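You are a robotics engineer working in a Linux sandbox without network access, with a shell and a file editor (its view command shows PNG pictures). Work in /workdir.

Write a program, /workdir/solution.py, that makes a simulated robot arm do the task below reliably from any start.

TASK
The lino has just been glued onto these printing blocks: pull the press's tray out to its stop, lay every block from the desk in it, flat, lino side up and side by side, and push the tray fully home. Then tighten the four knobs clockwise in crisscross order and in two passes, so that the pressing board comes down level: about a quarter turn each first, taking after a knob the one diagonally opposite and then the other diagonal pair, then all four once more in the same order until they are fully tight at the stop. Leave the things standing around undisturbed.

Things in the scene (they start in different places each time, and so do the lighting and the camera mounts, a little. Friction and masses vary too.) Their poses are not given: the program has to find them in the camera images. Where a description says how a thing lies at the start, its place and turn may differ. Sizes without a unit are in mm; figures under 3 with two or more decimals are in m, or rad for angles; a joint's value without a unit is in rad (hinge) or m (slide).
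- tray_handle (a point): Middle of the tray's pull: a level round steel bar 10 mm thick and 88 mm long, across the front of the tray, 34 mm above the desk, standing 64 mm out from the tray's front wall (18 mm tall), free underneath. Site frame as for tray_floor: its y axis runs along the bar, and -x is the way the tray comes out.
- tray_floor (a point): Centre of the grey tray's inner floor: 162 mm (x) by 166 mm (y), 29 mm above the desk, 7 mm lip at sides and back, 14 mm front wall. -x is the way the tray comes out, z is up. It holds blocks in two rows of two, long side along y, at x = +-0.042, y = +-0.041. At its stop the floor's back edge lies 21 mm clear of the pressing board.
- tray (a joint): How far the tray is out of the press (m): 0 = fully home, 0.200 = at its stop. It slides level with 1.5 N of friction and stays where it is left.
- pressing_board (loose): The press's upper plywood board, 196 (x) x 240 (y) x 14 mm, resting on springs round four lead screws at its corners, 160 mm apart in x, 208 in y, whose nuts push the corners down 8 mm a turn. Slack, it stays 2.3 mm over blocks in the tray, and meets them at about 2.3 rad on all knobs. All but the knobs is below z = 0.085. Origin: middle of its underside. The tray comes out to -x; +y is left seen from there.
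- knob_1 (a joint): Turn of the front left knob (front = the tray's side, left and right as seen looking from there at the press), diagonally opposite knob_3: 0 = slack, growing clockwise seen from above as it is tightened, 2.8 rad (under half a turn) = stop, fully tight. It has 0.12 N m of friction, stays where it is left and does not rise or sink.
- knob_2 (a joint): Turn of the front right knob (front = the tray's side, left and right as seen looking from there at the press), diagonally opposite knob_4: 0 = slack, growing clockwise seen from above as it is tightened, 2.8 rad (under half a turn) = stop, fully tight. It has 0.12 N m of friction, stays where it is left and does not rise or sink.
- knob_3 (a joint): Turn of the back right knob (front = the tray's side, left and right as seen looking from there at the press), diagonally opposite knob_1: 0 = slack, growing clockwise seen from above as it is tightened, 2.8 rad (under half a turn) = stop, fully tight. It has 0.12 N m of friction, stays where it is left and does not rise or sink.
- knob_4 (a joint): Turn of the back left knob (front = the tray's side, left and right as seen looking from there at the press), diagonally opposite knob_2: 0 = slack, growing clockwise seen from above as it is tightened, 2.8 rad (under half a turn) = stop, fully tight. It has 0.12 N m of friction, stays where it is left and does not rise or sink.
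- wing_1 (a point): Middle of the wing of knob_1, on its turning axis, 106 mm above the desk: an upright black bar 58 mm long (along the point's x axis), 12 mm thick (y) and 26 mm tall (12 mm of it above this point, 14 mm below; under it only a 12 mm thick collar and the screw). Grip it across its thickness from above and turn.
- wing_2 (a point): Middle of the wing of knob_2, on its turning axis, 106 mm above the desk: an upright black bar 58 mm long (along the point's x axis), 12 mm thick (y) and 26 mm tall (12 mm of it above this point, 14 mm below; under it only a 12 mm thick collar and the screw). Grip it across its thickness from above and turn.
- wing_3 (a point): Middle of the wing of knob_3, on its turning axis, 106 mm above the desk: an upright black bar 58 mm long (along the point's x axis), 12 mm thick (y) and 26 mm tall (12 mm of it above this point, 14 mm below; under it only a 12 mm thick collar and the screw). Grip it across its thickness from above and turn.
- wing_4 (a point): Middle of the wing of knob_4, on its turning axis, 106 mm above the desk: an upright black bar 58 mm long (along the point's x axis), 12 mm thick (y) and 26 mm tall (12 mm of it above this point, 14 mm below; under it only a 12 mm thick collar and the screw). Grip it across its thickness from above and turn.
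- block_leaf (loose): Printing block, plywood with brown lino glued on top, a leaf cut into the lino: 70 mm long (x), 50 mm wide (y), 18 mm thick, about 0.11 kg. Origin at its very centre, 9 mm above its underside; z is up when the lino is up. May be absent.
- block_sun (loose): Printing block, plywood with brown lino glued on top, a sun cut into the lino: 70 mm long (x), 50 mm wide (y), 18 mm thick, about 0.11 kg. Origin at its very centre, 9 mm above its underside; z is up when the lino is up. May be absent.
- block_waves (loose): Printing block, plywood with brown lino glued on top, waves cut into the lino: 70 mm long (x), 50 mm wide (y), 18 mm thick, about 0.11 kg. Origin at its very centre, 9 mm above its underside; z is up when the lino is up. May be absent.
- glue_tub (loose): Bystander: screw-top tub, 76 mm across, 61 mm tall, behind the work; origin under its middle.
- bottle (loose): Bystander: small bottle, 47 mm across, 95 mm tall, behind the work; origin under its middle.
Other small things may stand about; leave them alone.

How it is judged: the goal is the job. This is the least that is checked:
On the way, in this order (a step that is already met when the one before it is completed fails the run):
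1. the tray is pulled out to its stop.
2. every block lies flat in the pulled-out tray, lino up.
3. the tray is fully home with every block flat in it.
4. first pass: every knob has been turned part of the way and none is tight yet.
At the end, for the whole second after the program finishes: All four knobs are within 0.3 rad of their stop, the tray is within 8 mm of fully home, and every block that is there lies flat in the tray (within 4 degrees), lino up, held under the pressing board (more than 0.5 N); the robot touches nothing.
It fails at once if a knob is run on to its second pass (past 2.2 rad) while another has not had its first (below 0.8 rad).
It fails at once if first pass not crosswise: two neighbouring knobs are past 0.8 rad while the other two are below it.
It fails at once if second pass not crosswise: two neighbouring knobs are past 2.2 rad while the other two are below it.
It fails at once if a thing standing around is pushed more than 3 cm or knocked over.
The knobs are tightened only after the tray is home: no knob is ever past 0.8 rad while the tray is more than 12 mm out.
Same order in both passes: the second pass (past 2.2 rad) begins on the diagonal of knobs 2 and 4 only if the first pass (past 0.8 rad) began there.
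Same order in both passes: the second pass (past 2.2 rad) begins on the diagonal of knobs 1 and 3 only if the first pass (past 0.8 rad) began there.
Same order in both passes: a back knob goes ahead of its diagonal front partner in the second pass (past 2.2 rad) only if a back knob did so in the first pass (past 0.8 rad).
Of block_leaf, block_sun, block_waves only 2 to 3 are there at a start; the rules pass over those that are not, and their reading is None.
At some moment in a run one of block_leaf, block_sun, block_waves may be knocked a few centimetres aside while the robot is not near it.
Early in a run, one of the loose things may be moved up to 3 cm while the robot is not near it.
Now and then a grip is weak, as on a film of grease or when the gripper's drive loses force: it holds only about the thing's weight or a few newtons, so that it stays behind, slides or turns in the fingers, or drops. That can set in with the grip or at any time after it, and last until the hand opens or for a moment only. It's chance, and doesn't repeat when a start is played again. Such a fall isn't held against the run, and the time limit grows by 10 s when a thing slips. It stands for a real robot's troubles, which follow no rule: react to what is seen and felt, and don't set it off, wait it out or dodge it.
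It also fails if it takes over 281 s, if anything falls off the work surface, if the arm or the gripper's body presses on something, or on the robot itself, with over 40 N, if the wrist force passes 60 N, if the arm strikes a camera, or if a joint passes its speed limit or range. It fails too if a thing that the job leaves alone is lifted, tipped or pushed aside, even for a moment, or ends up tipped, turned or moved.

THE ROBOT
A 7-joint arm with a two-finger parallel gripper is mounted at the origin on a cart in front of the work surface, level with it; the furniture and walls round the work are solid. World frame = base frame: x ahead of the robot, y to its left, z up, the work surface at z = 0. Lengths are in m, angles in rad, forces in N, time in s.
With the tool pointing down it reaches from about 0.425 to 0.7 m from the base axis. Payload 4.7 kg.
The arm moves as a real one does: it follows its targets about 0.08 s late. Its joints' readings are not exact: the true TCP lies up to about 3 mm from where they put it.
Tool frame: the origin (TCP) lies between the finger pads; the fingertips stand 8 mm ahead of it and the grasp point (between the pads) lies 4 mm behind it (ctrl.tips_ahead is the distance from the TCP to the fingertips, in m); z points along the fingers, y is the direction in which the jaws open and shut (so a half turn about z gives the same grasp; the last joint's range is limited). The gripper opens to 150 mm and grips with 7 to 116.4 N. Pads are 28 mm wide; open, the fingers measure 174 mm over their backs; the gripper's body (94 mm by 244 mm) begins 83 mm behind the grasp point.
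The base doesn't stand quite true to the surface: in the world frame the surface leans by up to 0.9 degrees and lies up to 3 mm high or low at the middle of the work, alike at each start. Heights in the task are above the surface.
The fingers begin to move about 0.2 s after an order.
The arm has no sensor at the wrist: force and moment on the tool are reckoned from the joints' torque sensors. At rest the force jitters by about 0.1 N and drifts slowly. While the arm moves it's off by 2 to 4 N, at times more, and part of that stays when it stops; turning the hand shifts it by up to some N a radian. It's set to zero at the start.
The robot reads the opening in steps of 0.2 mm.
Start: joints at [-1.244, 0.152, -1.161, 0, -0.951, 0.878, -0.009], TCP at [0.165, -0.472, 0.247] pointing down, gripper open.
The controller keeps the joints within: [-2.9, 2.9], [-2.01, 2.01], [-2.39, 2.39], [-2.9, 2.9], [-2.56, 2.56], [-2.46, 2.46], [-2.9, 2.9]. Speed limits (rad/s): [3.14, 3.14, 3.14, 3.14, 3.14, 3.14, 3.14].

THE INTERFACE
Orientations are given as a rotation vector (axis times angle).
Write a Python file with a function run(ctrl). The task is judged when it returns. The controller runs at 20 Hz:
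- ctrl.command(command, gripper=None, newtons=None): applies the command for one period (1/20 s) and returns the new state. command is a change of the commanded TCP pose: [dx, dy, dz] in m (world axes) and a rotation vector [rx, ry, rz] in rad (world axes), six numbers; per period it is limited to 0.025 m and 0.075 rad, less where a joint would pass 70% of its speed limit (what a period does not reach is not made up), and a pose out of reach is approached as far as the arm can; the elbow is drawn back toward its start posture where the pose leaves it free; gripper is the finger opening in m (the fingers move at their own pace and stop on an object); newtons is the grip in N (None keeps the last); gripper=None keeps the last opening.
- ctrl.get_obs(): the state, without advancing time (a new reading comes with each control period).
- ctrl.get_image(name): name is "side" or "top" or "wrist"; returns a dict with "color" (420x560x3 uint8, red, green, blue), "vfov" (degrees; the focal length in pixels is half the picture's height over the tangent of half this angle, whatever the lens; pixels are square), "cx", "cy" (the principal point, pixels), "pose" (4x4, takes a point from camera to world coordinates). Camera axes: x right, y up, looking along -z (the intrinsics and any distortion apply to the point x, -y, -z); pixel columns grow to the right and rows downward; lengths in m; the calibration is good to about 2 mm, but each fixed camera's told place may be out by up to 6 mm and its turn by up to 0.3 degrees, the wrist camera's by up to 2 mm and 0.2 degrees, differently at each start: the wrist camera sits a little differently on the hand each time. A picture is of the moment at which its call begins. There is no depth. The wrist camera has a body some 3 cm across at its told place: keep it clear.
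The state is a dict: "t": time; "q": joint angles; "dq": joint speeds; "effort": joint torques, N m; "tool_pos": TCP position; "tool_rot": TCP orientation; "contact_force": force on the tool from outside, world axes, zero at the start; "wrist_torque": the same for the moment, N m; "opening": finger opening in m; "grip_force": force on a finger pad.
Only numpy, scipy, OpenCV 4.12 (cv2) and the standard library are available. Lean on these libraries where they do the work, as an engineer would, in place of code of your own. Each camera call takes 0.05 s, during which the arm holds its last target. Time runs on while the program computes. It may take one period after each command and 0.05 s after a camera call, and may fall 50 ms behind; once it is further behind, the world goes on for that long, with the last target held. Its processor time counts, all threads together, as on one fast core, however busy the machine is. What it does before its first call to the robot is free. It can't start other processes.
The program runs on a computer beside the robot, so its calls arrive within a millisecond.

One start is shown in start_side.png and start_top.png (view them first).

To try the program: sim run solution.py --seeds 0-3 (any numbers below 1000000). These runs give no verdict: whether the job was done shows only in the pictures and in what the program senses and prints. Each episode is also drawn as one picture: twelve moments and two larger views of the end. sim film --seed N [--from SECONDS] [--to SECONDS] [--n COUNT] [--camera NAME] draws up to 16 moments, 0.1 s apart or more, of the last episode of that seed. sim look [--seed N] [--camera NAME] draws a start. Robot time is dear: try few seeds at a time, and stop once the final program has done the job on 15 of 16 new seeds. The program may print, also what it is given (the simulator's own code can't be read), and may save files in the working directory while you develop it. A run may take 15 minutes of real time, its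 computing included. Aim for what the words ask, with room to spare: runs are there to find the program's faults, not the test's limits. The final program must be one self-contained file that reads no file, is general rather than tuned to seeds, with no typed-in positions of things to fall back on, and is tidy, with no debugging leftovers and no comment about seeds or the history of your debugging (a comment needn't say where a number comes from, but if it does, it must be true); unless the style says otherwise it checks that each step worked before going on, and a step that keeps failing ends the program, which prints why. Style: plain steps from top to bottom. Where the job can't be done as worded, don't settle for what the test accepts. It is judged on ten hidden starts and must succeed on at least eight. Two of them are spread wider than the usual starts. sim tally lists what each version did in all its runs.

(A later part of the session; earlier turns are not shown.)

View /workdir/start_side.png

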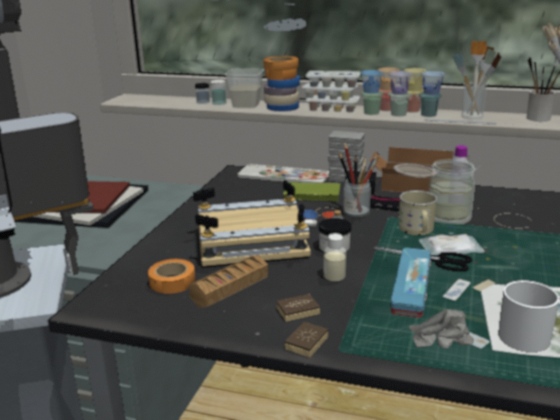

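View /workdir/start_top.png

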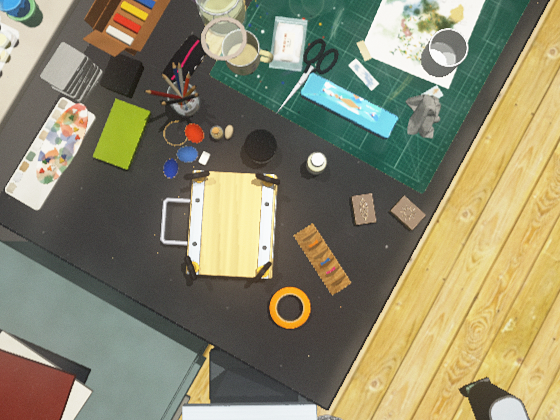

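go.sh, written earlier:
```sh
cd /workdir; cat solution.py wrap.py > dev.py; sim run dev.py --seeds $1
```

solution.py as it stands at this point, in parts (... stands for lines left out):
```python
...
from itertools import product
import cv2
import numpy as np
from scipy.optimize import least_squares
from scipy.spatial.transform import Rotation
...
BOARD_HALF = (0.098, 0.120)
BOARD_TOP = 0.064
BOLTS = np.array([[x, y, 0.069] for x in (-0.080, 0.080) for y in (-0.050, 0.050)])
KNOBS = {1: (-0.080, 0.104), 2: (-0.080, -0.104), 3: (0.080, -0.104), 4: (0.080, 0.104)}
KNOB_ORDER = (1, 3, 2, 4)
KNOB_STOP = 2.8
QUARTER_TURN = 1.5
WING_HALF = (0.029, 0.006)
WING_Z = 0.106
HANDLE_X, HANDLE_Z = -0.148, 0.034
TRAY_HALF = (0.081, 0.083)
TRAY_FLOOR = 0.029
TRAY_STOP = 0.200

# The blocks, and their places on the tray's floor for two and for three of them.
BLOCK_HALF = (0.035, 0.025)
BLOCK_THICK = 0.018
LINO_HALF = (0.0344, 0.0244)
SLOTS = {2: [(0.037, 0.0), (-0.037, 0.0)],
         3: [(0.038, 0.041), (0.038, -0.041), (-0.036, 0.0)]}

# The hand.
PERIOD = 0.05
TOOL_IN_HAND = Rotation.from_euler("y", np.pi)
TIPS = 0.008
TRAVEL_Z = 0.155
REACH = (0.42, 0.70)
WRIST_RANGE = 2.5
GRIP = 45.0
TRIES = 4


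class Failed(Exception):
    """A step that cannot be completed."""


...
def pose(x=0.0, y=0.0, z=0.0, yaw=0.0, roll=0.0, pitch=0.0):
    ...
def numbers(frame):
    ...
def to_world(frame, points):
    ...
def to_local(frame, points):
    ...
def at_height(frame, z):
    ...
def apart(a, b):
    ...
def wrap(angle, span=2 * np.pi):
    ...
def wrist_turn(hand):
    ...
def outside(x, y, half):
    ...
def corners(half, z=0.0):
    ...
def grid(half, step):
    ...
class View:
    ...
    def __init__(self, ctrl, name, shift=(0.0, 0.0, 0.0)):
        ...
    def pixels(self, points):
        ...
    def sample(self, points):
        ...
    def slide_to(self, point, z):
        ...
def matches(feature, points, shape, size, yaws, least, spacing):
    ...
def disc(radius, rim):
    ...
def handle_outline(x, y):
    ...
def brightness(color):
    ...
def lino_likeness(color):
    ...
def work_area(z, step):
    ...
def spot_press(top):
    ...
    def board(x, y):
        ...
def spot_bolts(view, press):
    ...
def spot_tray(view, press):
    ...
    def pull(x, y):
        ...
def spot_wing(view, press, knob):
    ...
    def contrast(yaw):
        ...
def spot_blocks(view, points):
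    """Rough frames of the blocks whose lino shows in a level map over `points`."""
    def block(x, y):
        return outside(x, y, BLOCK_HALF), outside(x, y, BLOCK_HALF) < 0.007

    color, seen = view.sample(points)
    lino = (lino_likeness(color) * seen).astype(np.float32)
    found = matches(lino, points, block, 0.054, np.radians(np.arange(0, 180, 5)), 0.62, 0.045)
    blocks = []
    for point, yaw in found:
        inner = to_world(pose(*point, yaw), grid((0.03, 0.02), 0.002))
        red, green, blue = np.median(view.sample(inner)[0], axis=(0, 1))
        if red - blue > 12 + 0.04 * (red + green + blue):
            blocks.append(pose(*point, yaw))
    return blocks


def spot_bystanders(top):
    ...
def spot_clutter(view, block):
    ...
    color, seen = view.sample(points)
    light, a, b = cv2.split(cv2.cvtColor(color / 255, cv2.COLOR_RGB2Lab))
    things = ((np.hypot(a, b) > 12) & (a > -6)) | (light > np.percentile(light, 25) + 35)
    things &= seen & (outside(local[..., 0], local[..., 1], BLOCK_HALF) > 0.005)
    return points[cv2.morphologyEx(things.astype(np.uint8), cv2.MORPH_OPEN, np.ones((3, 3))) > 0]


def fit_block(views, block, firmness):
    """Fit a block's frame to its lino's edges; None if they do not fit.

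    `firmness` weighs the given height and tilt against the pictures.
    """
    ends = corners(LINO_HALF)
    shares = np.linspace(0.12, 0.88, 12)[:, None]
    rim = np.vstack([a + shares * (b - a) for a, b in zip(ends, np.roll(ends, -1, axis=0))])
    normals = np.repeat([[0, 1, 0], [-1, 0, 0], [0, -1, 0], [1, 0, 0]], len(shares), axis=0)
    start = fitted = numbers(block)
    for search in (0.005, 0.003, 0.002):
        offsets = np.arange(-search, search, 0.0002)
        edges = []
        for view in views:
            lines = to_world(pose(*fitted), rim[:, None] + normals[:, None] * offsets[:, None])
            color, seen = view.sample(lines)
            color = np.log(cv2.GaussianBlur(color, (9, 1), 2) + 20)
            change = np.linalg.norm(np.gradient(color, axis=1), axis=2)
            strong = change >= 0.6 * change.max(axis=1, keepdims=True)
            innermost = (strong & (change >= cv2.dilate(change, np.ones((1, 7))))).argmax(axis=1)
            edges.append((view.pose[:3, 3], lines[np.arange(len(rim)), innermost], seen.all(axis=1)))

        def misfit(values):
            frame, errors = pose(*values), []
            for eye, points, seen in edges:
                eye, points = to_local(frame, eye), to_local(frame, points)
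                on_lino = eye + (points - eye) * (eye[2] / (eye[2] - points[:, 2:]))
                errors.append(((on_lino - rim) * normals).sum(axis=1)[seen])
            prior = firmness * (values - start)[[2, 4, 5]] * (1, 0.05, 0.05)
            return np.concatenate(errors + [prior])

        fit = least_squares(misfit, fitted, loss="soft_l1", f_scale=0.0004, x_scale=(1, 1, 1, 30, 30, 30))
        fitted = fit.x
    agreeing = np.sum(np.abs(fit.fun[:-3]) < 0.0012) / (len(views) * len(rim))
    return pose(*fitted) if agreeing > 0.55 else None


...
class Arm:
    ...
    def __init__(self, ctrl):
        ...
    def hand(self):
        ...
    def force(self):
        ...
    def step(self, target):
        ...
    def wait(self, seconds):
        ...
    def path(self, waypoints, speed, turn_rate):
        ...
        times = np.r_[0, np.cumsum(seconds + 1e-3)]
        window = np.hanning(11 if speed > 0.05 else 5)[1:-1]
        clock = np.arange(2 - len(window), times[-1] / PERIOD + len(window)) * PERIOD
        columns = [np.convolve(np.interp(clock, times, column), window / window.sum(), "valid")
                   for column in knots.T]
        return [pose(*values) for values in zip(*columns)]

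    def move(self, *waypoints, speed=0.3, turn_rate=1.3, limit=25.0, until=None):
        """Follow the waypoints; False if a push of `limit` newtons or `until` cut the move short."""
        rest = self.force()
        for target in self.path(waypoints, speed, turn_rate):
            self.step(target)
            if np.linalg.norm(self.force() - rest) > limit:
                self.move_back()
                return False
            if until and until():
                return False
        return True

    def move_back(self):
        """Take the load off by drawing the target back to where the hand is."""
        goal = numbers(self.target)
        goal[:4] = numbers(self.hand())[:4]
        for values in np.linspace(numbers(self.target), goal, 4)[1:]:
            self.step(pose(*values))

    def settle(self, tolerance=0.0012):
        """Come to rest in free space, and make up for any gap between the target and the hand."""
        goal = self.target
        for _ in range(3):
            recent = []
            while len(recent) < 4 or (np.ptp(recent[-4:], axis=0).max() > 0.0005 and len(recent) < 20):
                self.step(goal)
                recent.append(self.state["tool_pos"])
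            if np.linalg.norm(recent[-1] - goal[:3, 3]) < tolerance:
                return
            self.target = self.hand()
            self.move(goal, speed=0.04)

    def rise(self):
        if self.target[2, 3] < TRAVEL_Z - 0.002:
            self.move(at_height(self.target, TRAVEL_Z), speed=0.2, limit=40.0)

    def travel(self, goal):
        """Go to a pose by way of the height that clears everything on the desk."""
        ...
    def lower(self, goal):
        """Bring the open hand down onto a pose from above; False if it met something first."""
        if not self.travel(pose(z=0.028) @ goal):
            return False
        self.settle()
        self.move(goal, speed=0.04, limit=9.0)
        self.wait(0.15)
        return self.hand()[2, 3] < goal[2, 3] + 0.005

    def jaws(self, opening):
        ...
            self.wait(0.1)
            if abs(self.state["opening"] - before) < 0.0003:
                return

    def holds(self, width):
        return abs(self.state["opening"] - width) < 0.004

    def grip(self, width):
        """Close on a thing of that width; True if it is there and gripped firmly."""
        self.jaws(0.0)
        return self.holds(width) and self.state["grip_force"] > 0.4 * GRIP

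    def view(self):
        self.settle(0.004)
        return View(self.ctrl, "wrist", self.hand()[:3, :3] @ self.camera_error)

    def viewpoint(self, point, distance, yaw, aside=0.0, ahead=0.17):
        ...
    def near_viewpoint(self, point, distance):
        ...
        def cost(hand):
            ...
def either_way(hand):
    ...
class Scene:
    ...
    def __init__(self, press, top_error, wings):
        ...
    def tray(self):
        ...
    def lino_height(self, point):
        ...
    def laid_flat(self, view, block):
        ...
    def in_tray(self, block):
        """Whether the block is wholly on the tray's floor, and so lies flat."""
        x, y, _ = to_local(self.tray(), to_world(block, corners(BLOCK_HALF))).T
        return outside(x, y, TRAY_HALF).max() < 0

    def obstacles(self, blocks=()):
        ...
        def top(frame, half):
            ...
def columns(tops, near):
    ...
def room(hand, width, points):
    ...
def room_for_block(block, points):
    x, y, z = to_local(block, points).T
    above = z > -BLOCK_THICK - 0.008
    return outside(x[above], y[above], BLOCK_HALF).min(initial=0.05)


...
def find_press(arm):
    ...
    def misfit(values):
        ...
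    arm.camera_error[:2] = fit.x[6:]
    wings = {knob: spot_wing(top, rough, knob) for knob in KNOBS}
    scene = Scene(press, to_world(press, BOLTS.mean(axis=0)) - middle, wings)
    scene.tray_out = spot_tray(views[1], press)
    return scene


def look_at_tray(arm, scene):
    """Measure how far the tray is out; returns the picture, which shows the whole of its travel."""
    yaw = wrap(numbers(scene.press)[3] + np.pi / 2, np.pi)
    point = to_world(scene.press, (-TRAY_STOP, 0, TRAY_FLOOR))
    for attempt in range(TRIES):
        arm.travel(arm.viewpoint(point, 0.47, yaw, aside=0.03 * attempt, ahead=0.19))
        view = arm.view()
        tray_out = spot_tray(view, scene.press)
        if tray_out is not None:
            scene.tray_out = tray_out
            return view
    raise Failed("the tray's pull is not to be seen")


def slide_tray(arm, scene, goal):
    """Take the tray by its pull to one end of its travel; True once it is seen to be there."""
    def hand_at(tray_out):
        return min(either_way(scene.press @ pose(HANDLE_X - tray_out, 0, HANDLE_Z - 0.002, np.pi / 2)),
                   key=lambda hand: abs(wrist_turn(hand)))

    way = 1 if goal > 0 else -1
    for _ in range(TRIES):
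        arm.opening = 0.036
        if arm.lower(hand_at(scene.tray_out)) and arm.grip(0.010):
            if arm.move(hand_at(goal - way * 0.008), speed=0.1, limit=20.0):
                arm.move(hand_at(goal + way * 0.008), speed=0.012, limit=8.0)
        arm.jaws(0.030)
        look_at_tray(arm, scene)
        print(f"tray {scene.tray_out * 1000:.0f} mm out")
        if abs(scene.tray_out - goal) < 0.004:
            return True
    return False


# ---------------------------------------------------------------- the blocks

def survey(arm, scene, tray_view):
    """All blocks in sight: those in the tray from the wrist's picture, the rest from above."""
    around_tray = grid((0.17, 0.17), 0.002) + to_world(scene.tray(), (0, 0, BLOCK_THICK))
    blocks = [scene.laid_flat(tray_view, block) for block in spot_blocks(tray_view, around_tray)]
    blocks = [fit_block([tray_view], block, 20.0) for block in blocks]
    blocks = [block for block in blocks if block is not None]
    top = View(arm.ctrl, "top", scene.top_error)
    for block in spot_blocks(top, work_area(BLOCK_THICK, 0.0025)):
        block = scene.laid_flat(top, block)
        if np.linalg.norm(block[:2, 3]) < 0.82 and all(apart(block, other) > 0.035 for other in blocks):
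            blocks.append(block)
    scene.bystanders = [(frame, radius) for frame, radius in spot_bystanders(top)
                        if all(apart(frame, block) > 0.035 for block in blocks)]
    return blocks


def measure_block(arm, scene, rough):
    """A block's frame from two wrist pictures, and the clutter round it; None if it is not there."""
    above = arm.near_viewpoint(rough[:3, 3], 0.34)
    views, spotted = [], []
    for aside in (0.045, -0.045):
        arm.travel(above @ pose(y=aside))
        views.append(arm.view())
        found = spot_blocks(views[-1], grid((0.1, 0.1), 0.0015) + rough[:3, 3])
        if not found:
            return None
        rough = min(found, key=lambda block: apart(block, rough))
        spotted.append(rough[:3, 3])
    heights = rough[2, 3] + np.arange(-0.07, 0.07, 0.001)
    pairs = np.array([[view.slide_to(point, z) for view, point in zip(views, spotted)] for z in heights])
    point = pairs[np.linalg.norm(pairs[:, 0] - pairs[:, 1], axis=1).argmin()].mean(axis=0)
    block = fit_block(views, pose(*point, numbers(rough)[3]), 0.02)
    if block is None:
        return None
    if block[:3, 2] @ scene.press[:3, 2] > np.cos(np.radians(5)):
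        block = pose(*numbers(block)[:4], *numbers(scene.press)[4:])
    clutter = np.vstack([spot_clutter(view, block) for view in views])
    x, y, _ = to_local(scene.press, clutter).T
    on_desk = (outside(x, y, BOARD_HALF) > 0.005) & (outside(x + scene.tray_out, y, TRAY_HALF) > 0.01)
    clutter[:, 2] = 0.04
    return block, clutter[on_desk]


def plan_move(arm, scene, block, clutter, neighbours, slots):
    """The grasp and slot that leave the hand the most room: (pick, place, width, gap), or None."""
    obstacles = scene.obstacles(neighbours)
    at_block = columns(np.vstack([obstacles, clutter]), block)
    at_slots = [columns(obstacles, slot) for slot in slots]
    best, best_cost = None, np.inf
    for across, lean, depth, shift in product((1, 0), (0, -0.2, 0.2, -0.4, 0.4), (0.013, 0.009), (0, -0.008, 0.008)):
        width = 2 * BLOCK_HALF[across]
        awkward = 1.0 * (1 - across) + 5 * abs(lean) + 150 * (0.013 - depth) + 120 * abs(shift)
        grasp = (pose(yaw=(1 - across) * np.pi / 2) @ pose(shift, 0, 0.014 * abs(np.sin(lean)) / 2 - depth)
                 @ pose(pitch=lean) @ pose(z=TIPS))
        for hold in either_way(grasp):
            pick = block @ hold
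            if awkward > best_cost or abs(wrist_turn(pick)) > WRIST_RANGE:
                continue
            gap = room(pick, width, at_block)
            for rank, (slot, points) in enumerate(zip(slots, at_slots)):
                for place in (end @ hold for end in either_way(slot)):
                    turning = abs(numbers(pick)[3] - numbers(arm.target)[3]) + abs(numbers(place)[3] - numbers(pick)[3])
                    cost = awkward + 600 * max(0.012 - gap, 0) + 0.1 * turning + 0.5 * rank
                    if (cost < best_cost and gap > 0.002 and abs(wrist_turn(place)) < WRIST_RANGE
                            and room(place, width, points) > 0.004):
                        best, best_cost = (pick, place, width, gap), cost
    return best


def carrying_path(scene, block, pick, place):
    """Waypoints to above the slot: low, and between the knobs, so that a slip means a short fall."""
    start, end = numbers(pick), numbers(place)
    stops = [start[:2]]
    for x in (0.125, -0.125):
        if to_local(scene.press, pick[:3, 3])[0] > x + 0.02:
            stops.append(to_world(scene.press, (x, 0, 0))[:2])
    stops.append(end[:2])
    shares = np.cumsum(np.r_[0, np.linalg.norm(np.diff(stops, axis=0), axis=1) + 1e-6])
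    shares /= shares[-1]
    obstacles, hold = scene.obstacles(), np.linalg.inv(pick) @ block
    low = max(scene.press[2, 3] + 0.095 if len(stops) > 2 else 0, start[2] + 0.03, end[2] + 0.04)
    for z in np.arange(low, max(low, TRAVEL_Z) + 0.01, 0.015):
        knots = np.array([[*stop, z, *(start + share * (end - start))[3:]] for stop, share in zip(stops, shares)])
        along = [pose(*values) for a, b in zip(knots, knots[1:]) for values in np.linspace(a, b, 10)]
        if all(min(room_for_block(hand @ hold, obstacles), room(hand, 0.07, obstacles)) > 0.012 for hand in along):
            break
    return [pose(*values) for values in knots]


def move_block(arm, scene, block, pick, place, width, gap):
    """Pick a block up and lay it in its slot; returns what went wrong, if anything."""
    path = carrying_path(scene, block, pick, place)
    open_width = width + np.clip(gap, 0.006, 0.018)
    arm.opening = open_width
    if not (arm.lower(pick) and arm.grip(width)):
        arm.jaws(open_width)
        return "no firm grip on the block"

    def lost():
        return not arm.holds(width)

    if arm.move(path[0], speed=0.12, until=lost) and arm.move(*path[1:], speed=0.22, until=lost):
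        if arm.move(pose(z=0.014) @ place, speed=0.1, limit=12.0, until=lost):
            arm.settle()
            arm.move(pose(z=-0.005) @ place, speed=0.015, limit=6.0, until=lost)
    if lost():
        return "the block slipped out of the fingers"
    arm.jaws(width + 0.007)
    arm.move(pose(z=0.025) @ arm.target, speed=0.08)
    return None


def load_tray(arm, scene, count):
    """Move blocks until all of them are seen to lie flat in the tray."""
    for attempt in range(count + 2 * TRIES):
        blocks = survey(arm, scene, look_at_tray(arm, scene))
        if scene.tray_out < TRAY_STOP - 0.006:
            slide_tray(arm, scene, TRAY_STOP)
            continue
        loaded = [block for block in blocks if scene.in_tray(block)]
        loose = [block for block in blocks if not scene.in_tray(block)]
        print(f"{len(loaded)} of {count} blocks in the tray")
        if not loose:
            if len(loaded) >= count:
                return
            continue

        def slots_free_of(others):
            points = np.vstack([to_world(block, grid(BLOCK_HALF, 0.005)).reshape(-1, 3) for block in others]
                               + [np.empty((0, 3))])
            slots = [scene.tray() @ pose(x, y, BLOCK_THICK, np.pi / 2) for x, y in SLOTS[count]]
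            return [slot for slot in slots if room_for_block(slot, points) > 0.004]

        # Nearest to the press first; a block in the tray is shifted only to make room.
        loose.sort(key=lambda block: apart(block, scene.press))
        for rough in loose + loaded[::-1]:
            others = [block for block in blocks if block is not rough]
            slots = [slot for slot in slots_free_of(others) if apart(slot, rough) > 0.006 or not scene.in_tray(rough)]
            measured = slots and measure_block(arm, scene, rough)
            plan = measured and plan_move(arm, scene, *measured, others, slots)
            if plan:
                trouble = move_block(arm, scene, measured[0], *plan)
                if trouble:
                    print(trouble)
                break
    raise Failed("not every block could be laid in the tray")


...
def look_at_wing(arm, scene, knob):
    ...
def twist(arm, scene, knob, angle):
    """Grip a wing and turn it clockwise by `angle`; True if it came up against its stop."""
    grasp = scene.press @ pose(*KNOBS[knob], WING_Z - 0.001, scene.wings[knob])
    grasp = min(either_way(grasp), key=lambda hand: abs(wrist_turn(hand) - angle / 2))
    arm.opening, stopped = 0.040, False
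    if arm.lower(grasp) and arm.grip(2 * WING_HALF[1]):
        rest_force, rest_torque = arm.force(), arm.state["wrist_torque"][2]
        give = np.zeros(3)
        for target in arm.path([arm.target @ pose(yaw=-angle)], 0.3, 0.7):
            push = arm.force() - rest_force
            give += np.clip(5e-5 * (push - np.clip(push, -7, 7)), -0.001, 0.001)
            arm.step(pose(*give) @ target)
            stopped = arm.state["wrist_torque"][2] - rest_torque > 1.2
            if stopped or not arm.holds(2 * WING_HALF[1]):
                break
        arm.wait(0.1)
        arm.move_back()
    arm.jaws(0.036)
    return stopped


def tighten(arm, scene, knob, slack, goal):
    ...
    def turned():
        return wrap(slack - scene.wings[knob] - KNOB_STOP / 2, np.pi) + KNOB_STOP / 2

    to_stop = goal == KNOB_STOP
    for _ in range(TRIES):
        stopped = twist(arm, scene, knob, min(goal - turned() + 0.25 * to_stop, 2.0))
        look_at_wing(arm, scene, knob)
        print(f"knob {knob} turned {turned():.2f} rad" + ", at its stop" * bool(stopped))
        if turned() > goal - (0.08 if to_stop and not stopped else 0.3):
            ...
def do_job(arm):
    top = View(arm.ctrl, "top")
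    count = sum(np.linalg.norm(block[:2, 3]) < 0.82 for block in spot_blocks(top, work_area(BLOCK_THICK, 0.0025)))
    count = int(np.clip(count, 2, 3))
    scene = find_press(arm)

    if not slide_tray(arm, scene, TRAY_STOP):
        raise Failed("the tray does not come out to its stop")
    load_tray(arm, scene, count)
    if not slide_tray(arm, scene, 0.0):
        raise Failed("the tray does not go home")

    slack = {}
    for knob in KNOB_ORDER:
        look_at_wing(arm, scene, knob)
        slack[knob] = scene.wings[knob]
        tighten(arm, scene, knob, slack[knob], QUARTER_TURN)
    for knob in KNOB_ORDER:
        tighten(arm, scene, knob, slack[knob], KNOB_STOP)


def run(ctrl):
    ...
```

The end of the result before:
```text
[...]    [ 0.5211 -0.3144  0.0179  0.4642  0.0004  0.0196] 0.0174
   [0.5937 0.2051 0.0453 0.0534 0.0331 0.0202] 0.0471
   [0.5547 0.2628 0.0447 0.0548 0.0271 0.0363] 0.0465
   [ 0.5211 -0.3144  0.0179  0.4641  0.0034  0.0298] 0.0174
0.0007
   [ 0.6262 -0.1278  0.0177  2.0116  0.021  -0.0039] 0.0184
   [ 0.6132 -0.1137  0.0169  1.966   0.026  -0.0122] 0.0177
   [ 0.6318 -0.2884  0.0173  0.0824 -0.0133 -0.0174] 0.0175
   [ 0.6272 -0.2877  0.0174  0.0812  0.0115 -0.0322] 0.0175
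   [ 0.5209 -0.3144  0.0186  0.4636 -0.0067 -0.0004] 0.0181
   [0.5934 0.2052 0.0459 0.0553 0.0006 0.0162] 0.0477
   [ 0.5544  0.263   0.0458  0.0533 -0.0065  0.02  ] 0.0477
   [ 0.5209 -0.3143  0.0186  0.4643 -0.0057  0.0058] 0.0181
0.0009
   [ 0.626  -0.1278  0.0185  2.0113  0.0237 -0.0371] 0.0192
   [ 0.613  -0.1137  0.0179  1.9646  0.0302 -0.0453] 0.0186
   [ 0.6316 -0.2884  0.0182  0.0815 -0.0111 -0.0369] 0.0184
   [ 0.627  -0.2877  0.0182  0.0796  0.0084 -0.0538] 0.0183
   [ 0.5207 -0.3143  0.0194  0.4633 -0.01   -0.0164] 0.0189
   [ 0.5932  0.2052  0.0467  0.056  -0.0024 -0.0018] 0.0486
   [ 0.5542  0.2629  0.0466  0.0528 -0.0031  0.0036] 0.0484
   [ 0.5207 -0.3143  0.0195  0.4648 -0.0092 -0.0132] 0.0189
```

```bash
cd /workdir; python3 - <<'E'
s=open('solution.py').read()
def rep(a,b,n=1):
    global s
    assert s.count(a)>=1,a
    s=s.replace(a,b)
def between(a,b,new):
    global s
    i=s.index(a);j=s.index(b,i);s=s[:i]+new+s[j:]
rep("(0.0344, 0.0244)","(0.0343, 0.0243)")
rep("HANDLE_X, HANDLE_Z = -0.148","HANDLE_X, HANDLE_Z = -0.1505")
rep("GRIP = 45.0\n","GRIP = 55.0\nSTOP_TORQUE = 1.0\n")
rep('''def fit_block(views, block, firmness):
    """Fit a block's frame to its lino's edges; None if they do not fit.

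    `firmness` weighs the given height and tilt against the pictures.
    """
''','''def fit_block(views, block):
    """Fit a block's frame to its lino's edges; None if they do not fit.

    One picture does not show a tilt well, so then the given tilt is kept.
    """
    firmness = 1.0 if len(views) == 1 else 0.002
''')
rep("prior = firmness * (values - start)[[2, 4, 5]] * (1, 0.05, 0.05)","prior = (values - start)[[2, 4, 5]] * (0.01, firmness, firmness)")
rep("numbers(rough)[3]), 0.02)","numbers(rough)[3]))")
between("    def move(self, *waypoints","    def move_back",'''    def move(self, *waypoints, speed=0.3, turn_rate=1.3, limit=25.0, until=None, yielding=None):
        """Follow the waypoints; False if a push of `limit` newtons or `until` cut the move short.

        `yielding` projects onto the directions in which the hand gives way to a push instead.
        """
        yielding = np.zeros((3, 3)) if yielding is None else yielding
        rest, give = self.force(), np.zeros(3)
        for target in self.path(waypoints, speed, turn_rate):
            self.step(pose(*give) @ target)
            push = self.force() - rest
            aside = yielding @ push
            give += 5e-5 * (aside - np.clip(aside, -6, 6))
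            if np.linalg.norm(push - aside) > limit or np.linalg.norm(aside) > 35:
                self.move_back()
                return False
            if until and until():
                return False
        return True

''')
between("    def settle(self","    def rise(self",'''    def settle(self):
        """Come to rest in free space; a target that the arm could not follow is given up."""
        recent = []
        while len(recent) < 3 or (np.ptp(recent[-3:], axis=0).max() > 0.0008 and len(recent) < 20):
            self.step(self.target)
            recent.append(self.state["tool_pos"])
        if np.linalg.norm(recent[-1] - self.target[:3, 3]) > 0.012:
            self.target = self.hand()

    def take_bearings(self):
        """Learn the commanded pose: after a slow, steady move the hand stands right on it."""
        self.move(pose(0.02, 0.025, 0.025) @ self.target @ pose(yaw=0.1), speed=0.04)
        self.wait(0.3)
        self.target = self.hand()

''')
rep("self.settle(0.004)","self.settle()")
rep('''        self.settle()
        self.move(goal, speed=0.04, limit=9.0)
        self.wait(0.15)
        return self.hand()[2, 3] < goal[2, 3] + 0.005
''','''        self.settle()
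        self.move(goal, speed=0.04, limit=9.0)
        self.wait(0.1)
        return np.linalg.norm(self.state["tool_pos"] - goal[:3, 3]) < 0.005
''')
rep("pose(z=0.028) @ goal","pose(z=0.035) @ goal")
rep('''        return self.holds(width) and self.state["grip_force"] > 0.4 * GRIP
''','''        return self.holds(width) and self.firm()
''')
rep('''    def grip(self, width):''','''    def firm(self):
        return self.state["grip_force"] > 0.6 * GRIP

    def grip(self, width):''')
rep("arm.viewpoint(point, 0.47, yaw, aside=0.03 * attempt, ahead=0.19)","arm.viewpoint(point, 0.52, yaw, aside=0.03 * attempt, ahead=0.165)")
between("    way = 1 if goal > 0","        look_at_tray(arm, scene)\n        print",'''    way = 1 if goal > 0 else -1
    across = np.eye(3) - np.outer(scene.press[:3, 0], scene.press[:3, 0])
    for _ in range(TRIES):
        arm.opening = 0.036
        if arm.lower(hand_at(scene.tray_out)) and arm.grip(0.010):
            if arm.move(hand_at(goal - way * 0.004), speed=0.1, limit=18.0, yielding=across):
                onward = pose(*(-way * 0.022 * scene.press[:3, 0])) @ arm.target
                arm.move(onward, speed=0.018, limit=9.0, yielding=across)
            arm.move_back()
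        arm.jaws(0.040)
''')
rep('''        return outside(x, y, TRAY_HALF).max() < 0
''','''        return outside(x, y, TRAY_HALF).max() < 0 and np.abs(z - BLOCK_THICK).max() < 0.004
''')
rep("x, y, _ = to_local(self.tray(), to_world","x, y, z = to_local(self.tray(), to_world")
between("    blocks = [scene.laid_flat(tray_view, block)","    top = View(arm.ctrl, \"top\", scene.top_error)",'''    blocks = []
    for block in spot_blocks(tray_view, around_tray):
        block = scene.laid_flat(tray_view, block)
        fitted = fit_block([tray_view], block)
        if fitted is None:      # it does not look flat, so it leans on something
            blocks.append(pose(z=BLOCK_THICK / 2) @ block)
        else:
            flat = abs(fitted[2, 3] - block[2, 3]) < 0.011
            blocks.append(scene.laid_flat(tray_view, fitted) if flat else fitted)
''')
rep('''    if arm.move(path[0], speed=0.12, until=lost) and arm.move(*path[1:], speed=0.22, until=lost):
''','''    if not arm.move(path[0], speed=0.12, until=lambda: lost() or not arm.firm()) and not lost():
        arm.move(pick, speed=0.06, limit=8.0, until=lost)
        arm.jaws(open_width)
        return "the grip went weak, so the block was put back"
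    if not lost() and arm.move(*path[1:], speed=0.22, until=lost):
''')
between("        def slots_free_of","    raise Failed(\"not every block",'''        # Strays in the tray go first, then the desk's blocks; a well placed one moves only to make room.
        slots = [scene.tray() @ pose(x, y, BLOCK_THICK, np.pi / 2) for x, y in SLOTS[count]]
        placed = [block for block in loaded if min(apart(block, slot) for slot in slots) < 0.008]
        others = [block for block in blocks if not any(block is other for other in placed)]
        others.sort(key=lambda block: (-round(block[2, 3], 2), apart(block, scene.press)))
        for rough in others + placed:
            neighbours = [block for block in blocks if block is not rough]
            free = [slot for slot in slots if not (scene.in_tray(rough) and apart(rough, slot) < 0.008)]
            if scene.in_tray(rough) and not plan_move(arm, scene, rough, np.empty((0, 3)), neighbours, free):
                continue
            measured = measure_block(arm, scene, rough)
            plan = measured and plan_move(arm, scene, *measured, neighbours, free)
            if plan:
                print(move_block(arm, scene, measured[0], *plan))
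                break
''')
rep('''    at_slots = [columns(obstacles, slot) for slot in slots]
''','''    slots = [slot for slot in slots if room_for_block(slot, obstacles) > 0.003]
    at_slots = [columns(obstacles, slot) for slot in slots]
''')
rep("    above = z > -BLOCK_THICK - 0.008\n","    above = z > -BLOCK_THICK\n")
rep("room_for_block(hand @ hold, obstacles)","room_for_block(pose(z=-0.01) @ hand @ hold, obstacles)")
rep('returns what went wrong, if anything."""','returns how it went."""')
rep("speed=0.08)\n    return None","speed=0.08)\n    return \"block laid down\"")
between("        rest_force, rest_torque","    arm.jaws(0.036)",'''        arm.move(arm.target @ pose(yaw=-angle), turn_rate=0.7, yielding=np.eye(3),
                 until=lambda: at_stop() or not arm.holds(thickness))
        stopped = at_stop()
        arm.wait(0.1)
        arm.move_back()
''')
rep('''    arm.opening, stopped = 0.040, False
    if arm.lower(grasp) and arm.grip(2 * WING_HALF[1]):''','''    arm.opening, stopped, thickness = 0.040, False, 2 * WING_HALF[1]

    def at_stop():
        return arm.state["effort"][6] > STOP_TORQUE

    if arm.lower(grasp) and arm.grip(thickness):''')
rep("goal - (0.08 if to_stop and not stopped else 0.3)","goal - (0.5 if stopped else 0.08 if to_stop else 0.25)")
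rep("    scene = find_press(arm)\n","    arm.take_bearings()\n    scene = find_press(arm)\n")
open('solution.py','w').write(s)
E
time sh go.sh 2-5
```

```text
seed 2: ran (169.73 s, 4.43 s of it while the program computed)
  peaks (forces smoothed over 0.04 s; joint_speed as a share of its limit): {'wrist_N': 20.64, 'joint_speed': 0.57}
  printed:
    [   9.0]     find_press (array([ 0.5566,  0.029 , -0.0013, -1.6752, -0.0015,  0.0053]), array([0.0024, 0.0015, 0.    ]), array([-0.0071, -0.0009, -0.0013]), np.float64(0.00500000000000006), array([0.2618, 2.0682, 1.1519, 2.7751]))
    [  20.3] tray 200 mm out
    [  20.9]     survey ([[0.4113, 0.0859, -0.011, 2.4606], [0.5029, 0.0276, -0.011, -2.0772], [0.5339, 0.1164, -0.011, 2.4606]], 0.2)
    [  20.9] 0 of 3 blocks in the tray
    [  24.3]     measure_block (array([ 0.6209, -0.1873,  0.0176,  0.7719, -0.0015,  0.0053]), 'dz', np.float64(0.001), 404)
    [  24.3]     plan_move (array([ 0.   ,  0.   , -0.001, -1.571, -0.   ,  0.   ]), array([0.038, 0.041]), 0.07, 0.0132)
    [  35.1] block laid down
    [  37.9]     survey ([[0.0395, 0.0385, 0.018, -1.5813], [0.5029, 0.0276, -0.011, -2.0772], [0.5339, 0.1164, -0.011, 2.4606]], 0.2)
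    [  37.9] 1 of 3 blocks in the tray
    [  41.6]     measure_block (array([ 0.5524, -0.2717,  0.0185,  2.5519, -0.0015,  0.0053]), 'dz', np.float64(0.0014), 390)
    [  41.6]     plan_move (array([ 0.   ,  0.   , -0.005,  3.142, -0.   ,  0.   ]), array([ 0.038, -0.041]), 0.05, 0.0382)
    [  52.4] block laid down
    [  54.8]     survey ([[0.0381, 0.0347, 0.0392, -1.5764], [0.0383, -0.0416, 0.018, -1.5627], [0.5339, 0.1164, -0.011, 2.4606]], 0.2)
    [  54.8] 1 of 3 blocks in the tray
    [  57.5]     measure_block (array([ 0.6125,  0.1849,  0.0442,  3.0291, -0.0015,  0.0053]), 'dz', np.float64(-0.0009), 94)
    [  57.5]     plan_move (array([ 0.   ,  0.   , -0.001,  3.142, -0.   ,  0.   ]), array([0.038, 0.041]), 0.05, 0.021)
    [  65.8] block laid down
    [  68.2]     survey ([[0.0372, 0.0378, 0.0337, -1.5786], [0.0202, -0.0483, 0.018, -1.5406], [0.5339, 0.1164, -0.011, 2.4606]], 0.2)
    [  68.2] 0 of 3 blocks in the tray
    [  70.8]     measure_block (array([ 0.6147,  0.1858,  0.0451,  3.0373, -0.0647, -0.0891]), 'dz', np.float64(0.0), 136)
    [  70.8]     plan_move (array([ 0.   , -0.   , -0.001,  3.142, -0.   ,  0.   ]), array([0.038, 0.041]), 0.05, 0.0204)
    [  75.4] the grip went weak, so the block was put back
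    [  78.0]     survey ([[0.0392, 0.0415, 0.018, -1.5638], [0.0203, -0.0483, 0.018, -1.5283], [0.5339, 0.1164, -0.011, 2.4606]], 0.2)
    [  78.0] 1 of 3 blocks in the tray
    [  80.5]     measure_block (array([ 0.5284,  0.2131,  0.0439,  3.076 , -0.0015,  0.0053]), 'dz', np.float64(-0.0017), 58)
    [  80.5]     plan_move (array([-0.   ,  0.   , -0.005,  3.142, -0.   ,  0.   ]), array([ 0.038, -0.041]), 0.05, 0.0194)
    [  86.8] block laid down
    [  88.9]     survey ([[0.0385, 0.0416, 0.018, -1.5771], [0.0397, -0.0359, 0.0319, 1.8321], [0.5339, 0.1164, -0.011, 2.4606]], 0.2)
    [  88.9] 1 of 3 blocks in the tray
    [  91.3]     measure_block (array([ 0.54  ,  0.1912,  0.0447,  0.1508, -0.0015,  0.0053]), 'dz', np.float64(-0.0008), 0)
    [  91.3]     plan_move (array([ 0.   ,  0.   , -0.001,  0.   , -0.   ,  0.   ]), array([ 0.038, -0.041]), 0.05, 0.0183)
    [  99.6] block laid down
    [ 101.9]     survey ([[0.0384, 0.0413, 0.018, -1.5794], [0.0383, -0.0412, 0.018, -1.5626], [0.5339, 0.1164, -0.011, 2.4606]], 0.2)
    [ 101.9] 2 of 3 blocks in the tray
    [ 105.7]     measure_block (array([ 0.6395, -0.3128,  0.0181,  0.8198, -0.0015,  0.0053]), 'dz', np.float64(0.0013), 0)
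    [ 105.7]     plan_move (array([ 0.   ,  0.   , -0.005,  0.   ,  0.   ,  0.   ]), array([-0.036,  0.   ]), 0.05, 0.0136)
    [ 117.6] block laid down
    [ 120.1]     survey ([[0.0377, 0.0383, 0.0318, -1.5783], [0.0381, -0.0414, 0.018, -1.5791], [-0.0353, -0.0018, 0.018, -1.5737]], 0.2)
    [ 120.1] 2 of 3 blocks in the tray
    [ 122.9]     measure_block (array([ 0.6152,  0.1857,  0.0454,  3.0317, -0.0503, -0.0958]), 'dz', np.float64(0.0003), 117)
    [ 122.9]     plan_move (array([ 0.   ,  0.   , -0.001,  3.142, -0.   ,  0.   ]), array([0.038, 0.041]), 0.05, 0.0112)
    [ 131.1] block laid down
    [ 133.5]     survey ([[0.0366, 0.0332, 0.0349, -1.5696], [0.0383, -0.0414, 0.018, -1.5637], [-0.0356, -0.0019, 0.018, -1.5687]], 0.2)
    [ 133.5] 2 of 3 blocks in the tray
    [ 136.1]     measure_block (array([ 0.6133,  0.1868,  0.0448,  3.0348, -0.0611, -0.092 ]), 'dz', np.float64(-0.0003), 39)
    [ 136.1]     plan_move (array([-0.   , -0.   , -0.001,  3.142, -0.   ,  0.   ]), array([0.038, 0.041]), 0.05, 0.0108)
    [ 144.2] block laid down
    [ 146.6]     survey ([[0.036, 0.0363, 0.0352, -1.5695], [0.0379, -0.0414, 0.018, -1.5678], [-0.0354, -0.0016, 0.018, -1.5687]], 0.2)
    [ 146.6] 2 of 3 blocks in the tray
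    [ 149.2]     measure_block (array([ 0.613 ,  0.1873,  0.0444,  3.0243, -0.0015,  0.0053]), 'dz', np.float64(-0.0007), 96)
    [ 149.2]     plan_move (array([ 0.   , -0.   , -0.001,  3.142, -0.   ,  0.   ]), array([0.038, 0.041]), 0.05, 0.0099)
    [ 157.2] block laid down
    [ 159.7]     survey ([[0.0376, 0.038, 0.0295, -1.5719], [0.0385, -0.0413, 0.018, -1.5705], [-0.0357, -0.0019, 0.018, -1.5753]], 0.2)
    [ 159.7] 2 of 3 blocks in the tray
    [ 162.5]     measure_block (array([ 0.6148,  0.1856,  0.0446,  3.0385, -0.0622, -0.0705]), 'dz', np.float64(-0.0005), 111)
    [ 162.5]     plan_move (array([ 0.   , -0.   , -0.001,  3.142, -0.   ,  0.   ]), array([0.038, 0.041]), 0.05, 0.0117)
    [ 167.2] the grip went weak, so the block was put back
    [ 167.2] stopped: not every block could be laid in the tray
    d/run_25746_5565.pkl
seed 3: ran (243.48 s, 4.58 s of it while the program computed)
  peaks (forces smoothed over 0.04 s; joint_speed as a share of its limit): {'wrist_N': 20.86, 'joint_speed': 0.59}
  printed:
    [   9.2]     find_press (array([ 0.5504,  0.0262, -0.0004, -1.549 , -0.0074,  0.0041]), array([0.0008, 0.0002, 0.    ]), array([-0.0033,  0.0087, -0.0004]), np.float64(0.016000000000000125), array([0.4712, 2.0682, 1.021 , 2.7751]))
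    [  20.6] tray 200 mm out
    [  21.2]     survey ([[0.5573, -0.0532, -0.011, -2.6398], [0.5267, 0.0273, -0.011, -2.2907], [0.3811, 0.1055, -0.011, -1.9416]], 0.2)
    [  21.2] 0 of 3 blocks in the tray
    [  24.6]     measure_block (array([ 0.6607, -0.1531,  0.0176,  2.835 , -0.0074,  0.0041]), 'dz', np.float64(-0.0009), 1)
    [  24.6]     plan_move (array([ 0.   ,  0.01 ,  0.   , -1.571, -0.2  ,  0.   ]), array([0.028, 0.041]), 0.07, 0.0174)
    [  36.4] block laid down
    [  39.1]     survey ([[0.0371, 0.0355, 0.037, 1.5708], [0.5573, -0.0532, -0.011, -2.6398], [0.4563, 0.0064, -0.011, -2.2907]], 0.2)
    [  39.1] 0 of 3 blocks in the tray
    [  41.9]     measure_block (array([ 0.5865,  0.1885,  0.0471,  0.0382, -0.0074,  0.0041]), 'dz', np.float64(0.0019), 0)
    [  41.9]     plan_move (array([-0.   ,  0.   , -0.001, -0.   , -0.   ,  0.   ]), array([0.038, 0.041]), 0.05, 0.0255)
    [  49.9] block laid down
    [  52.2]     survey ([[0.0374, 0.0378, 0.0296, 1.5767], [0.5573, -0.0532, -0.011, -2.6398], [0.4563, 0.0064, -0.011, -2.2907]], 0.2)
    [  52.2] 0 of 3 blocks in the tray
    [  55.0]     measure_block (array([ 0.5883,  0.1892,  0.0493,  0.0186,  0.0003, -0.1158]), 'dz', np.float64(0.0041), 13)
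    [  55.0]     plan_move (array([-0.   ,  0.   , -0.001, -0.   ,  0.   ,  0.   ]), array([0.038, 0.041]), 0.05, 0.0266)
    [  62.7] block laid down
    [  65.0]     survey ([[0.0384, 0.0385, 0.018, 1.5704], [0.5573, -0.0532, -0.011, -2.6398], [0.4563, 0.0064, -0.011, -2.2907]], 0.2)
    [  65.0] 1 of 3 blocks in the tray
    [  68.8]     measure_block (array([ 0.5634, -0.2307,  0.018 ,  2.4771, -0.0074,  0.0041]), 'dz', np.float64(-0.0015), 1451)
    [  68.8]     plan_move (array([ 0.   , -0.   , -0.005,  3.142, -0.   ,  0.   ]), array([ 0.038, -0.041]), 0.05, 0.026)
    [  79.5] block laid down
    [  81.8]     survey ([[0.0375, 0.0328, 0.0359, 1.5907], [0.0394, -0.0419, 0.018, 1.577], [0.5573, -0.0532, -0.011, -2.6398]], 0.2)
    [  81.8] 1 of 3 blocks in the tray
    [  84.3]     measure_block (array([ 0.5864,  0.1889,  0.0472,  0.0219, -0.0074,  0.0041]), 'dz', np.float64(0.0019), 0)
    [  84.3]     plan_move (array([-0.   ,  0.   , -0.001, -0.   ,  0.   ,  0.   ]), array([0.038, 0.041]), 0.05, 0.0265)
    [  92.3] block laid down
    [  94.7]     survey ([[0.0373, 0.037, 0.0335, 1.5811], [0.0391, -0.0419, 0.018, 1.5688], [0.5573, -0.0532, -0.011, -2.6398]], 0.2)
    [  94.7] 1 of 3 blocks in the tray
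    [  97.4]     measure_block (array([ 0.5883,  0.1891,  0.049 ,  0.0214, -0.0177, -0.1264]), 'dz', np.float64(0.0038), 13)
    [  97.4]     plan_move (array([ 0.   ,  0.   , -0.001, -0.   ,  0.   ,  0.   ]), array([0.038, 0.041]), 0.05, 0.0266)
    [ 105.0] block laid down
    [ 107.3]     survey ([[0.0367, 0.0351, 0.0381, 1.5692], [0.0389, -0.0418, 0.018, 1.5628], [0.5573, -0.0532, -0.011, -2.6398]], 0.2)
    [ 107.3] 1 of 3 blocks in the tray
    [ 109.9]     measure_block (array([ 0.5861,  0.189 ,  0.0473,  0.01  , -0.0074,  0.0041]), 'dz', np.float64(0.0021), 0)
    [ 109.9]     plan_move (array([-0.   ,  0.   , -0.001, -0.   , -0.   ,  0.   ]), array([0.038, 0.041]), 0.05, 0.0262)
    [ 117.9] block laid down
    [ 120.2]     survey ([[0.0373, 0.0376, 0.0306, 1.5809], [0.039, -0.0419, 0.018, 1.5603], [0.5573, -0.0532, -0.011, -2.6398]], 0.2)
    [ 120.2] 1 of 3 blocks in the tray
    [ 123.0]     measure_block (array([ 0.5882,  0.1893,  0.049 ,  0.0175, -0.0156, -0.1247]), 'dz', np.float64(0.0038), 15)
    [ 123.0]     plan_move (array([ 0.   ,  0.   , -0.001, -0.   ,  0.   ,  0.   ]), array([0.038, 0.041]), 0.05, 0.0266)
    [ 130.7] block laid down
    [ 133.0]     survey ([[0.0384, 0.0385, 0.018, 1.5734], [0.0391, -0.0413, 0.018, 1.5728], [0.5573, -0.0532, -0.011, -2.6398]], 0.2)
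    [ 133.0] 2 of 3 blocks in the tray
    [ 136.8]     measure_block (array([ 0.5064, -0.3335,  0.0188,  2.1136, -0.0074,  0.0041]), 'dz', np.float64(-0.0017), 1810)
    [ 136.8]     plan_move (array([ 0.008, -0.   , -0.005,  3.142, -0.   ,  0.   ]), array([-0.036, -0.008]), 0.05, 0.0129)
    [ 148.4] block laid down
    [ 150.7]     survey ([[-0.0349, -0.0011, 0.018, 1.5751], [0.0385, 0.0387, 0.018, 1.5651], [0.0391, -0.0422, 0.018, 1.5727]], 0.2)
    [ 150.7] 3 of 3 blocks in the tray
    [ 162.2] tray 1 mm out
    [ 173.3] knob 1 turned 1.41 rad
    [ 183.9] knob 3 turned 1.49 rad
    [ 194.8] knob 2 turned 1.49 rad
    [ 206.4] knob 4 turned 1.49 rad
    [ 214.9] knob 1 turned 2.75 rad, at its stop
    [ 224.2] knob 3 turned 2.64 rad, at its stop
    [ 232.7] knob 2 turned 2.64 rad, at its stop
    [ 242.0] knob 4 turned 2.64 rad, at its stop
    [ 242.0] done
    d/run_25866_5504.pkl
seed 4: ran (204.77 s, 3.22 s of it while the program computed)
  peaks (forces smoothed over 0.04 s; joint_speed as a share of its limit): {'wrist_N': 20.81, 'joint_speed': 0.57}
  printed:
    [   9.1]     find_press (array([ 0.5806,  0.0376, -0.003 , -1.6737, -0.003 ,  0.004 ]), array([0.0005, 0.0004, 0.    ]), array([ 0.0028, -0.0002, -0.003 ]), np.float64(0.01799999999999985), array([0.3403, 1.885 , 1.021 , 2.7489]))
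    [  20.3] tray 200 mm out
    [  21.0]     survey ([[0.4646, 0.0947, -0.011, -2.7769], [0.583, 0.044, -0.011, -1.6424]], 0.2)
    [  21.0] 0 of 2 blocks in the tray
    [  24.6]     measure_block (array([ 0.6502, -0.2354,  0.0156,  1.8461, -0.003 ,  0.004 ]), 'dz', np.float64(0.0), 99)
    [  24.6]     plan_move (array([-0.   ,  0.   , -0.001,  3.142, -0.   ,  0.   ]), array([0.037, 0.   ]), 0.05, 0.0271)
    [  36.0] block laid down
    [  38.4]     survey ([[0.0365, -0.0041, 0.0297, -1.5651], [0.583, 0.044, -0.011, -1.6424]], 0.2)
    [  38.4] 0 of 2 blocks in the tray
    [  40.9]     measure_block (array([ 0.5969,  0.1995,  0.0433,  3.0432, -0.003 ,  0.004 ]), 'dz', np.float64(-0.0002), 0)
    [  40.9]     plan_move (array([ 0.   , -0.   , -0.001,  3.142, -0.   ,  0.   ]), array([0.037, 0.   ]), 0.05, 0.0274)
    [  49.1] block laid down
    [  51.5]     survey ([[0.0367, -0.0004, 0.018, -1.5728], [0.583, 0.044, -0.011, -1.6424]], 0.2)
    [  51.5] 1 of 2 blocks in the tray
    [  55.4]     measure_block (array([ 0.5884, -0.3482,  0.0158,  3.0105, -0.003 ,  0.004 ]), 'dz', np.float64(-0.0004), 339)
    [  55.4]     plan_move (array([ 0.   , -0.   , -0.005,  3.142, -0.   ,  0.   ]), array([-0.037,  0.   ]), 0.05, 0.0231)
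    [  67.0] block laid down
    [  69.6]     survey ([[-0.0354, -0.0043, 0.0303, -1.5777], [0.037, -0.0006, 0.018, -1.5666]], 0.2)
    [  69.6] 1 of 2 blocks in the tray
    [  72.4]     measure_block (array([ 0.6047,  0.2731,  0.0429,  3.0402, -0.003 ,  0.004 ]), 'dz', np.float64(-0.0003), 0)
    [  72.4]     plan_move (array([ 0.   ,  0.   , -0.005, -1.571, -0.   ,  0.   ]), array([-0.037,  0.   ]), 0.07, 0.0303)
    [  81.2] block laid down
    [  83.9]     survey ([[0.0355, -0.0041, 0.0325, -1.5752], [-0.0354, -0.0065, 0.0332, -1.5753]], 0.2)
    [  83.9] 0 of 2 blocks in the tray
    [  86.5]     measure_block (array([ 0.5974,  0.1999,  0.0433,  3.0375, -0.003 ,  0.004 ]), 'dz', np.float64(-0.0002), 0)
    [  86.5]     plan_move (array([ 0.   , -0.   , -0.005,  1.571, -0.   ,  0.   ]), array([0.037, 0.   ]), 0.07, 0.03)
    [  95.5] block laid down
    [  98.4]     survey ([[0.0358, -0.0062, 0.031, -1.5698], [-0.0351, -0.0064, 0.0321, -1.5676]], 0.2)
    [  98.4] 0 of 2 blocks in the tray
    [ 100.8]     measure_block (array([ 0.5948,  0.2001,  0.0434,  3.0355, -0.003 ,  0.004 ]), 'dz', np.float64(-0.0001), 0)
    [ 100.8]     plan_move (array([-0.   , -0.   , -0.005,  1.571, -0.   ,  0.   ]), array([0.037, 0.   ]), 0.07, 0.0297)
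    [ 109.7] block laid down
    [ 112.6]     survey ([[0.0368, -0.0022, 0.018, -1.566], [-0.0373, -0.0028, 0.018, -1.5762]], 0.2)
    [ 112.6] 2 of 2 blocks in the tray
    [ 124.2] tray 1 mm out
    [ 135.1] knob 1 turned 1.52 rad
    [ 145.9] knob 3 turned 1.49 rad
    [ 156.5] knob 2 turned 1.49 rad
    [ 168.3] knob 4 turned 1.49 rad
    [ 176.0] knob 1 turned 2.62 rad, at its stop
    [ 185.1] knob 3 turned 2.59 rad, at its stop
    [ 194.4] knob 2 turned 2.49 rad, at its stop
    [ 203.3] knob 4 turned 2.67 rad, at its stop
    [ 203.3] done
    d/run_25785_5805.pkl
seed 5: ran (223.17 s, 4.08 s of it while the program computed)
  peaks (forces smoothed over 0.04 s; joint_speed as a share of its limit): {'wrist_N': 19.84, 'joint_speed': 0.57}
  printed:
    [   9.3]     find_press (array([ 0.5757,  0.0494, -0.0019, -1.6273, -0.0049,  0.0054]), array([-0.0005,  0.0014,  0.    ]), array([-0.0019,  0.0037, -0.0019]), np.float64(0.0009999999999999731), array([0.1833, 2.0159, 1.1519, 2.7751]))
    [  20.7] tray 200 mm out
    [  21.4]     survey ([[0.4152, 0.0841, -0.011, -2.9979], [0.563, -0.0979, -0.011, -2.4743], [0.5895, 0.0112, -0.011, -2.9979]], 0.2)
    [  21.4] 0 of 3 blocks in the tray
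    [  24.9]     measure_block (array([ 0.6487, -0.1729,  0.0157,  1.6303, -0.0049,  0.0054]), 'dz', np.float64(-0.0012), 0)
    [  24.9]     plan_move (array([-0.003,  0.   ,  0.001,  0.   ,  0.   , -0.4  ]), array([0.038, 0.038]), 0.05, 0.0123)
    [  36.9] block laid down
    [  39.3]     survey ([[0.0375, 0.0377, 0.0304, -1.5701], [0.563, -0.0979, -0.011, -2.4743], [0.5895, 0.0112, -0.011, -2.9979]], 0.2)
    [  39.3] 0 of 3 blocks in the tray
    [  42.0]     measure_block (array([ 0.6261,  0.2097,  0.0465,  3.0744, -0.0614, -0.1038]), 'dz', np.float64(0.0024), 100)
    [  42.0]     plan_move (array([ 0.   , -0.   , -0.001,  3.142, -0.   ,  0.   ]), array([0.038, 0.041]), 0.05, 0.0205)
    [  49.9] block laid down
    [  52.4]     survey ([[0.0382, 0.038, 0.018, -1.5706], [0.563, -0.0979, -0.011, -2.4743], [0.5895, 0.0112, -0.011, -2.9979]], 0.2)
    [  52.4] 1 of 3 blocks in the tray
    [  56.1]     measure_block (array([ 0.4579, -0.3117,  0.0173,  2.216 , -0.0049,  0.0054]), 'dz', np.float64(-0.0013), 2572)
    [  56.1]     plan_move (array([-0.   , -0.   , -0.005, -1.571, -0.   ,  0.   ]), array([-0.036,  0.   ]), 0.07, 0.0119)
    [  67.9] block laid down
    [  70.6]     survey ([[-0.0352, -0.0021, 0.018, -1.5951], [0.056, 0.0359, 0.0405, -1.5725], [0.587, 0.0111, -0.011, -2.9979]], 0.2)
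    [  70.6] 1 of 3 blocks in the tray
    [  73.3]     measure_block (array([ 0.6251,  0.1895,  0.0501,  3.084 , -0.0049,  0.0054]), 'dz', np.float64(0.0059), 181)
    [  73.3]     plan_move (array([ 0.   , -0.   , -0.005,  3.142, -0.   ,  0.   ]), array([0.038, 0.041]), 0.05, 0.0073)
    [  81.0] block laid down
    [  83.4]     survey ([[-0.0347, -0.005, 0.0301, -1.5707], [0.0371, 0.0411, 0.018, -1.5666], [0.585, 0.0111, -0.011, -2.9979]], 0.198)
    [  83.4] 1 of 3 blocks in the tray
    [  86.5]     measure_block (array([ 0.5878,  0.2843,  0.0448,  3.084 , -0.0049,  0.0054]), 'dz', np.float64(0.0009), 60)
    [  86.5]     plan_move (array([-0.   ,  0.   , -0.005, -1.571, -0.   ,  0.   ]), array([-0.036,  0.   ]), 0.07, 0.03)
    [  95.4] block laid down
    [  98.1]     survey ([[-0.0344, -0.002, 0.018, -1.5883], [0.0372, 0.0411, 0.018, -1.5705], [0.5875, 0.0112, -0.011, -2.9106]], 0.198)
    [  98.1] 2 of 3 blocks in the tray
    [ 102.1]     measure_block (array([ 0.5679, -0.3428,  0.0167,  1.6956, -0.0049,  0.0054]), 'dz', np.float64(-0.0014), 727)
    [ 102.1]     plan_move (array([ 0.   , -0.   , -0.005,  3.142, -0.   ,  0.   ]), array([ 0.038, -0.041]), 0.05, 0.029)
    [ 107.6] the grip went weak, so the block was put back
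    [ 111.7]     survey ([[-0.0343, -0.0018, 0.018, -1.5841], [0.0371, 0.0409, 0.018, -1.5659], [0.5875, 0.0112, -0.011, -2.9979]], 0.198)
    [ 111.7] 2 of 3 blocks in the tray
    [ 115.7]     measure_block (array([ 0.567 , -0.3429,  0.0166,  1.6909, -0.0049,  0.0054]), 'dz', np.float64(-0.0015), 732)
    [ 115.7]     plan_move (array([ 0.   ,  0.   , -0.005,  3.142, -0.   ,  0.   ]), array([ 0.038, -0.041]), 0.05, 0.029)
    [ 127.9] block laid down
    [ 130.3]     survey ([[0.0388, -0.0426, 0.018, -1.5786], [-0.0357, -0.0018, 0.018, -1.5693], [0.0373, 0.0408, 0.018, -1.5723]], 0.198)
    [ 130.3] 3 of 3 blocks in the tray
    [ 141.7] tray -0 mm out
    [ 152.6] knob 1 turned 1.49 rad
    [ 163.3] knob 3 turned 1.52 rad
    [ 174.1] knob 2 turned 1.49 rad
    [ 186.0] knob 4 turned 1.49 rad
    [ 193.7] knob 1 turned 2.49 rad, at its stop
    [ 202.9] knob 3 turned 2.70 rad, at its stop
    [ 212.7] knob 2 turned 2.54 rad, at its stop
    [ 221.7] knob 4 turned 2.70 rad, at its stop
    [ 221.7] done
    d/run_25843_5756.pkl
seed 2 drawn, picture: /workdir/pics/film_8_2.png
seed 3 drawn, picture: /workdir/pics/film_8_3.png
seed 4 drawn, picture: /workdir/pics/film_8_4.png
seed 5 drawn, picture: /workdir/pics/film_8_5.png
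4 run

real	9m6.399s
user	0m0.091s
sys	0m0.043s
```

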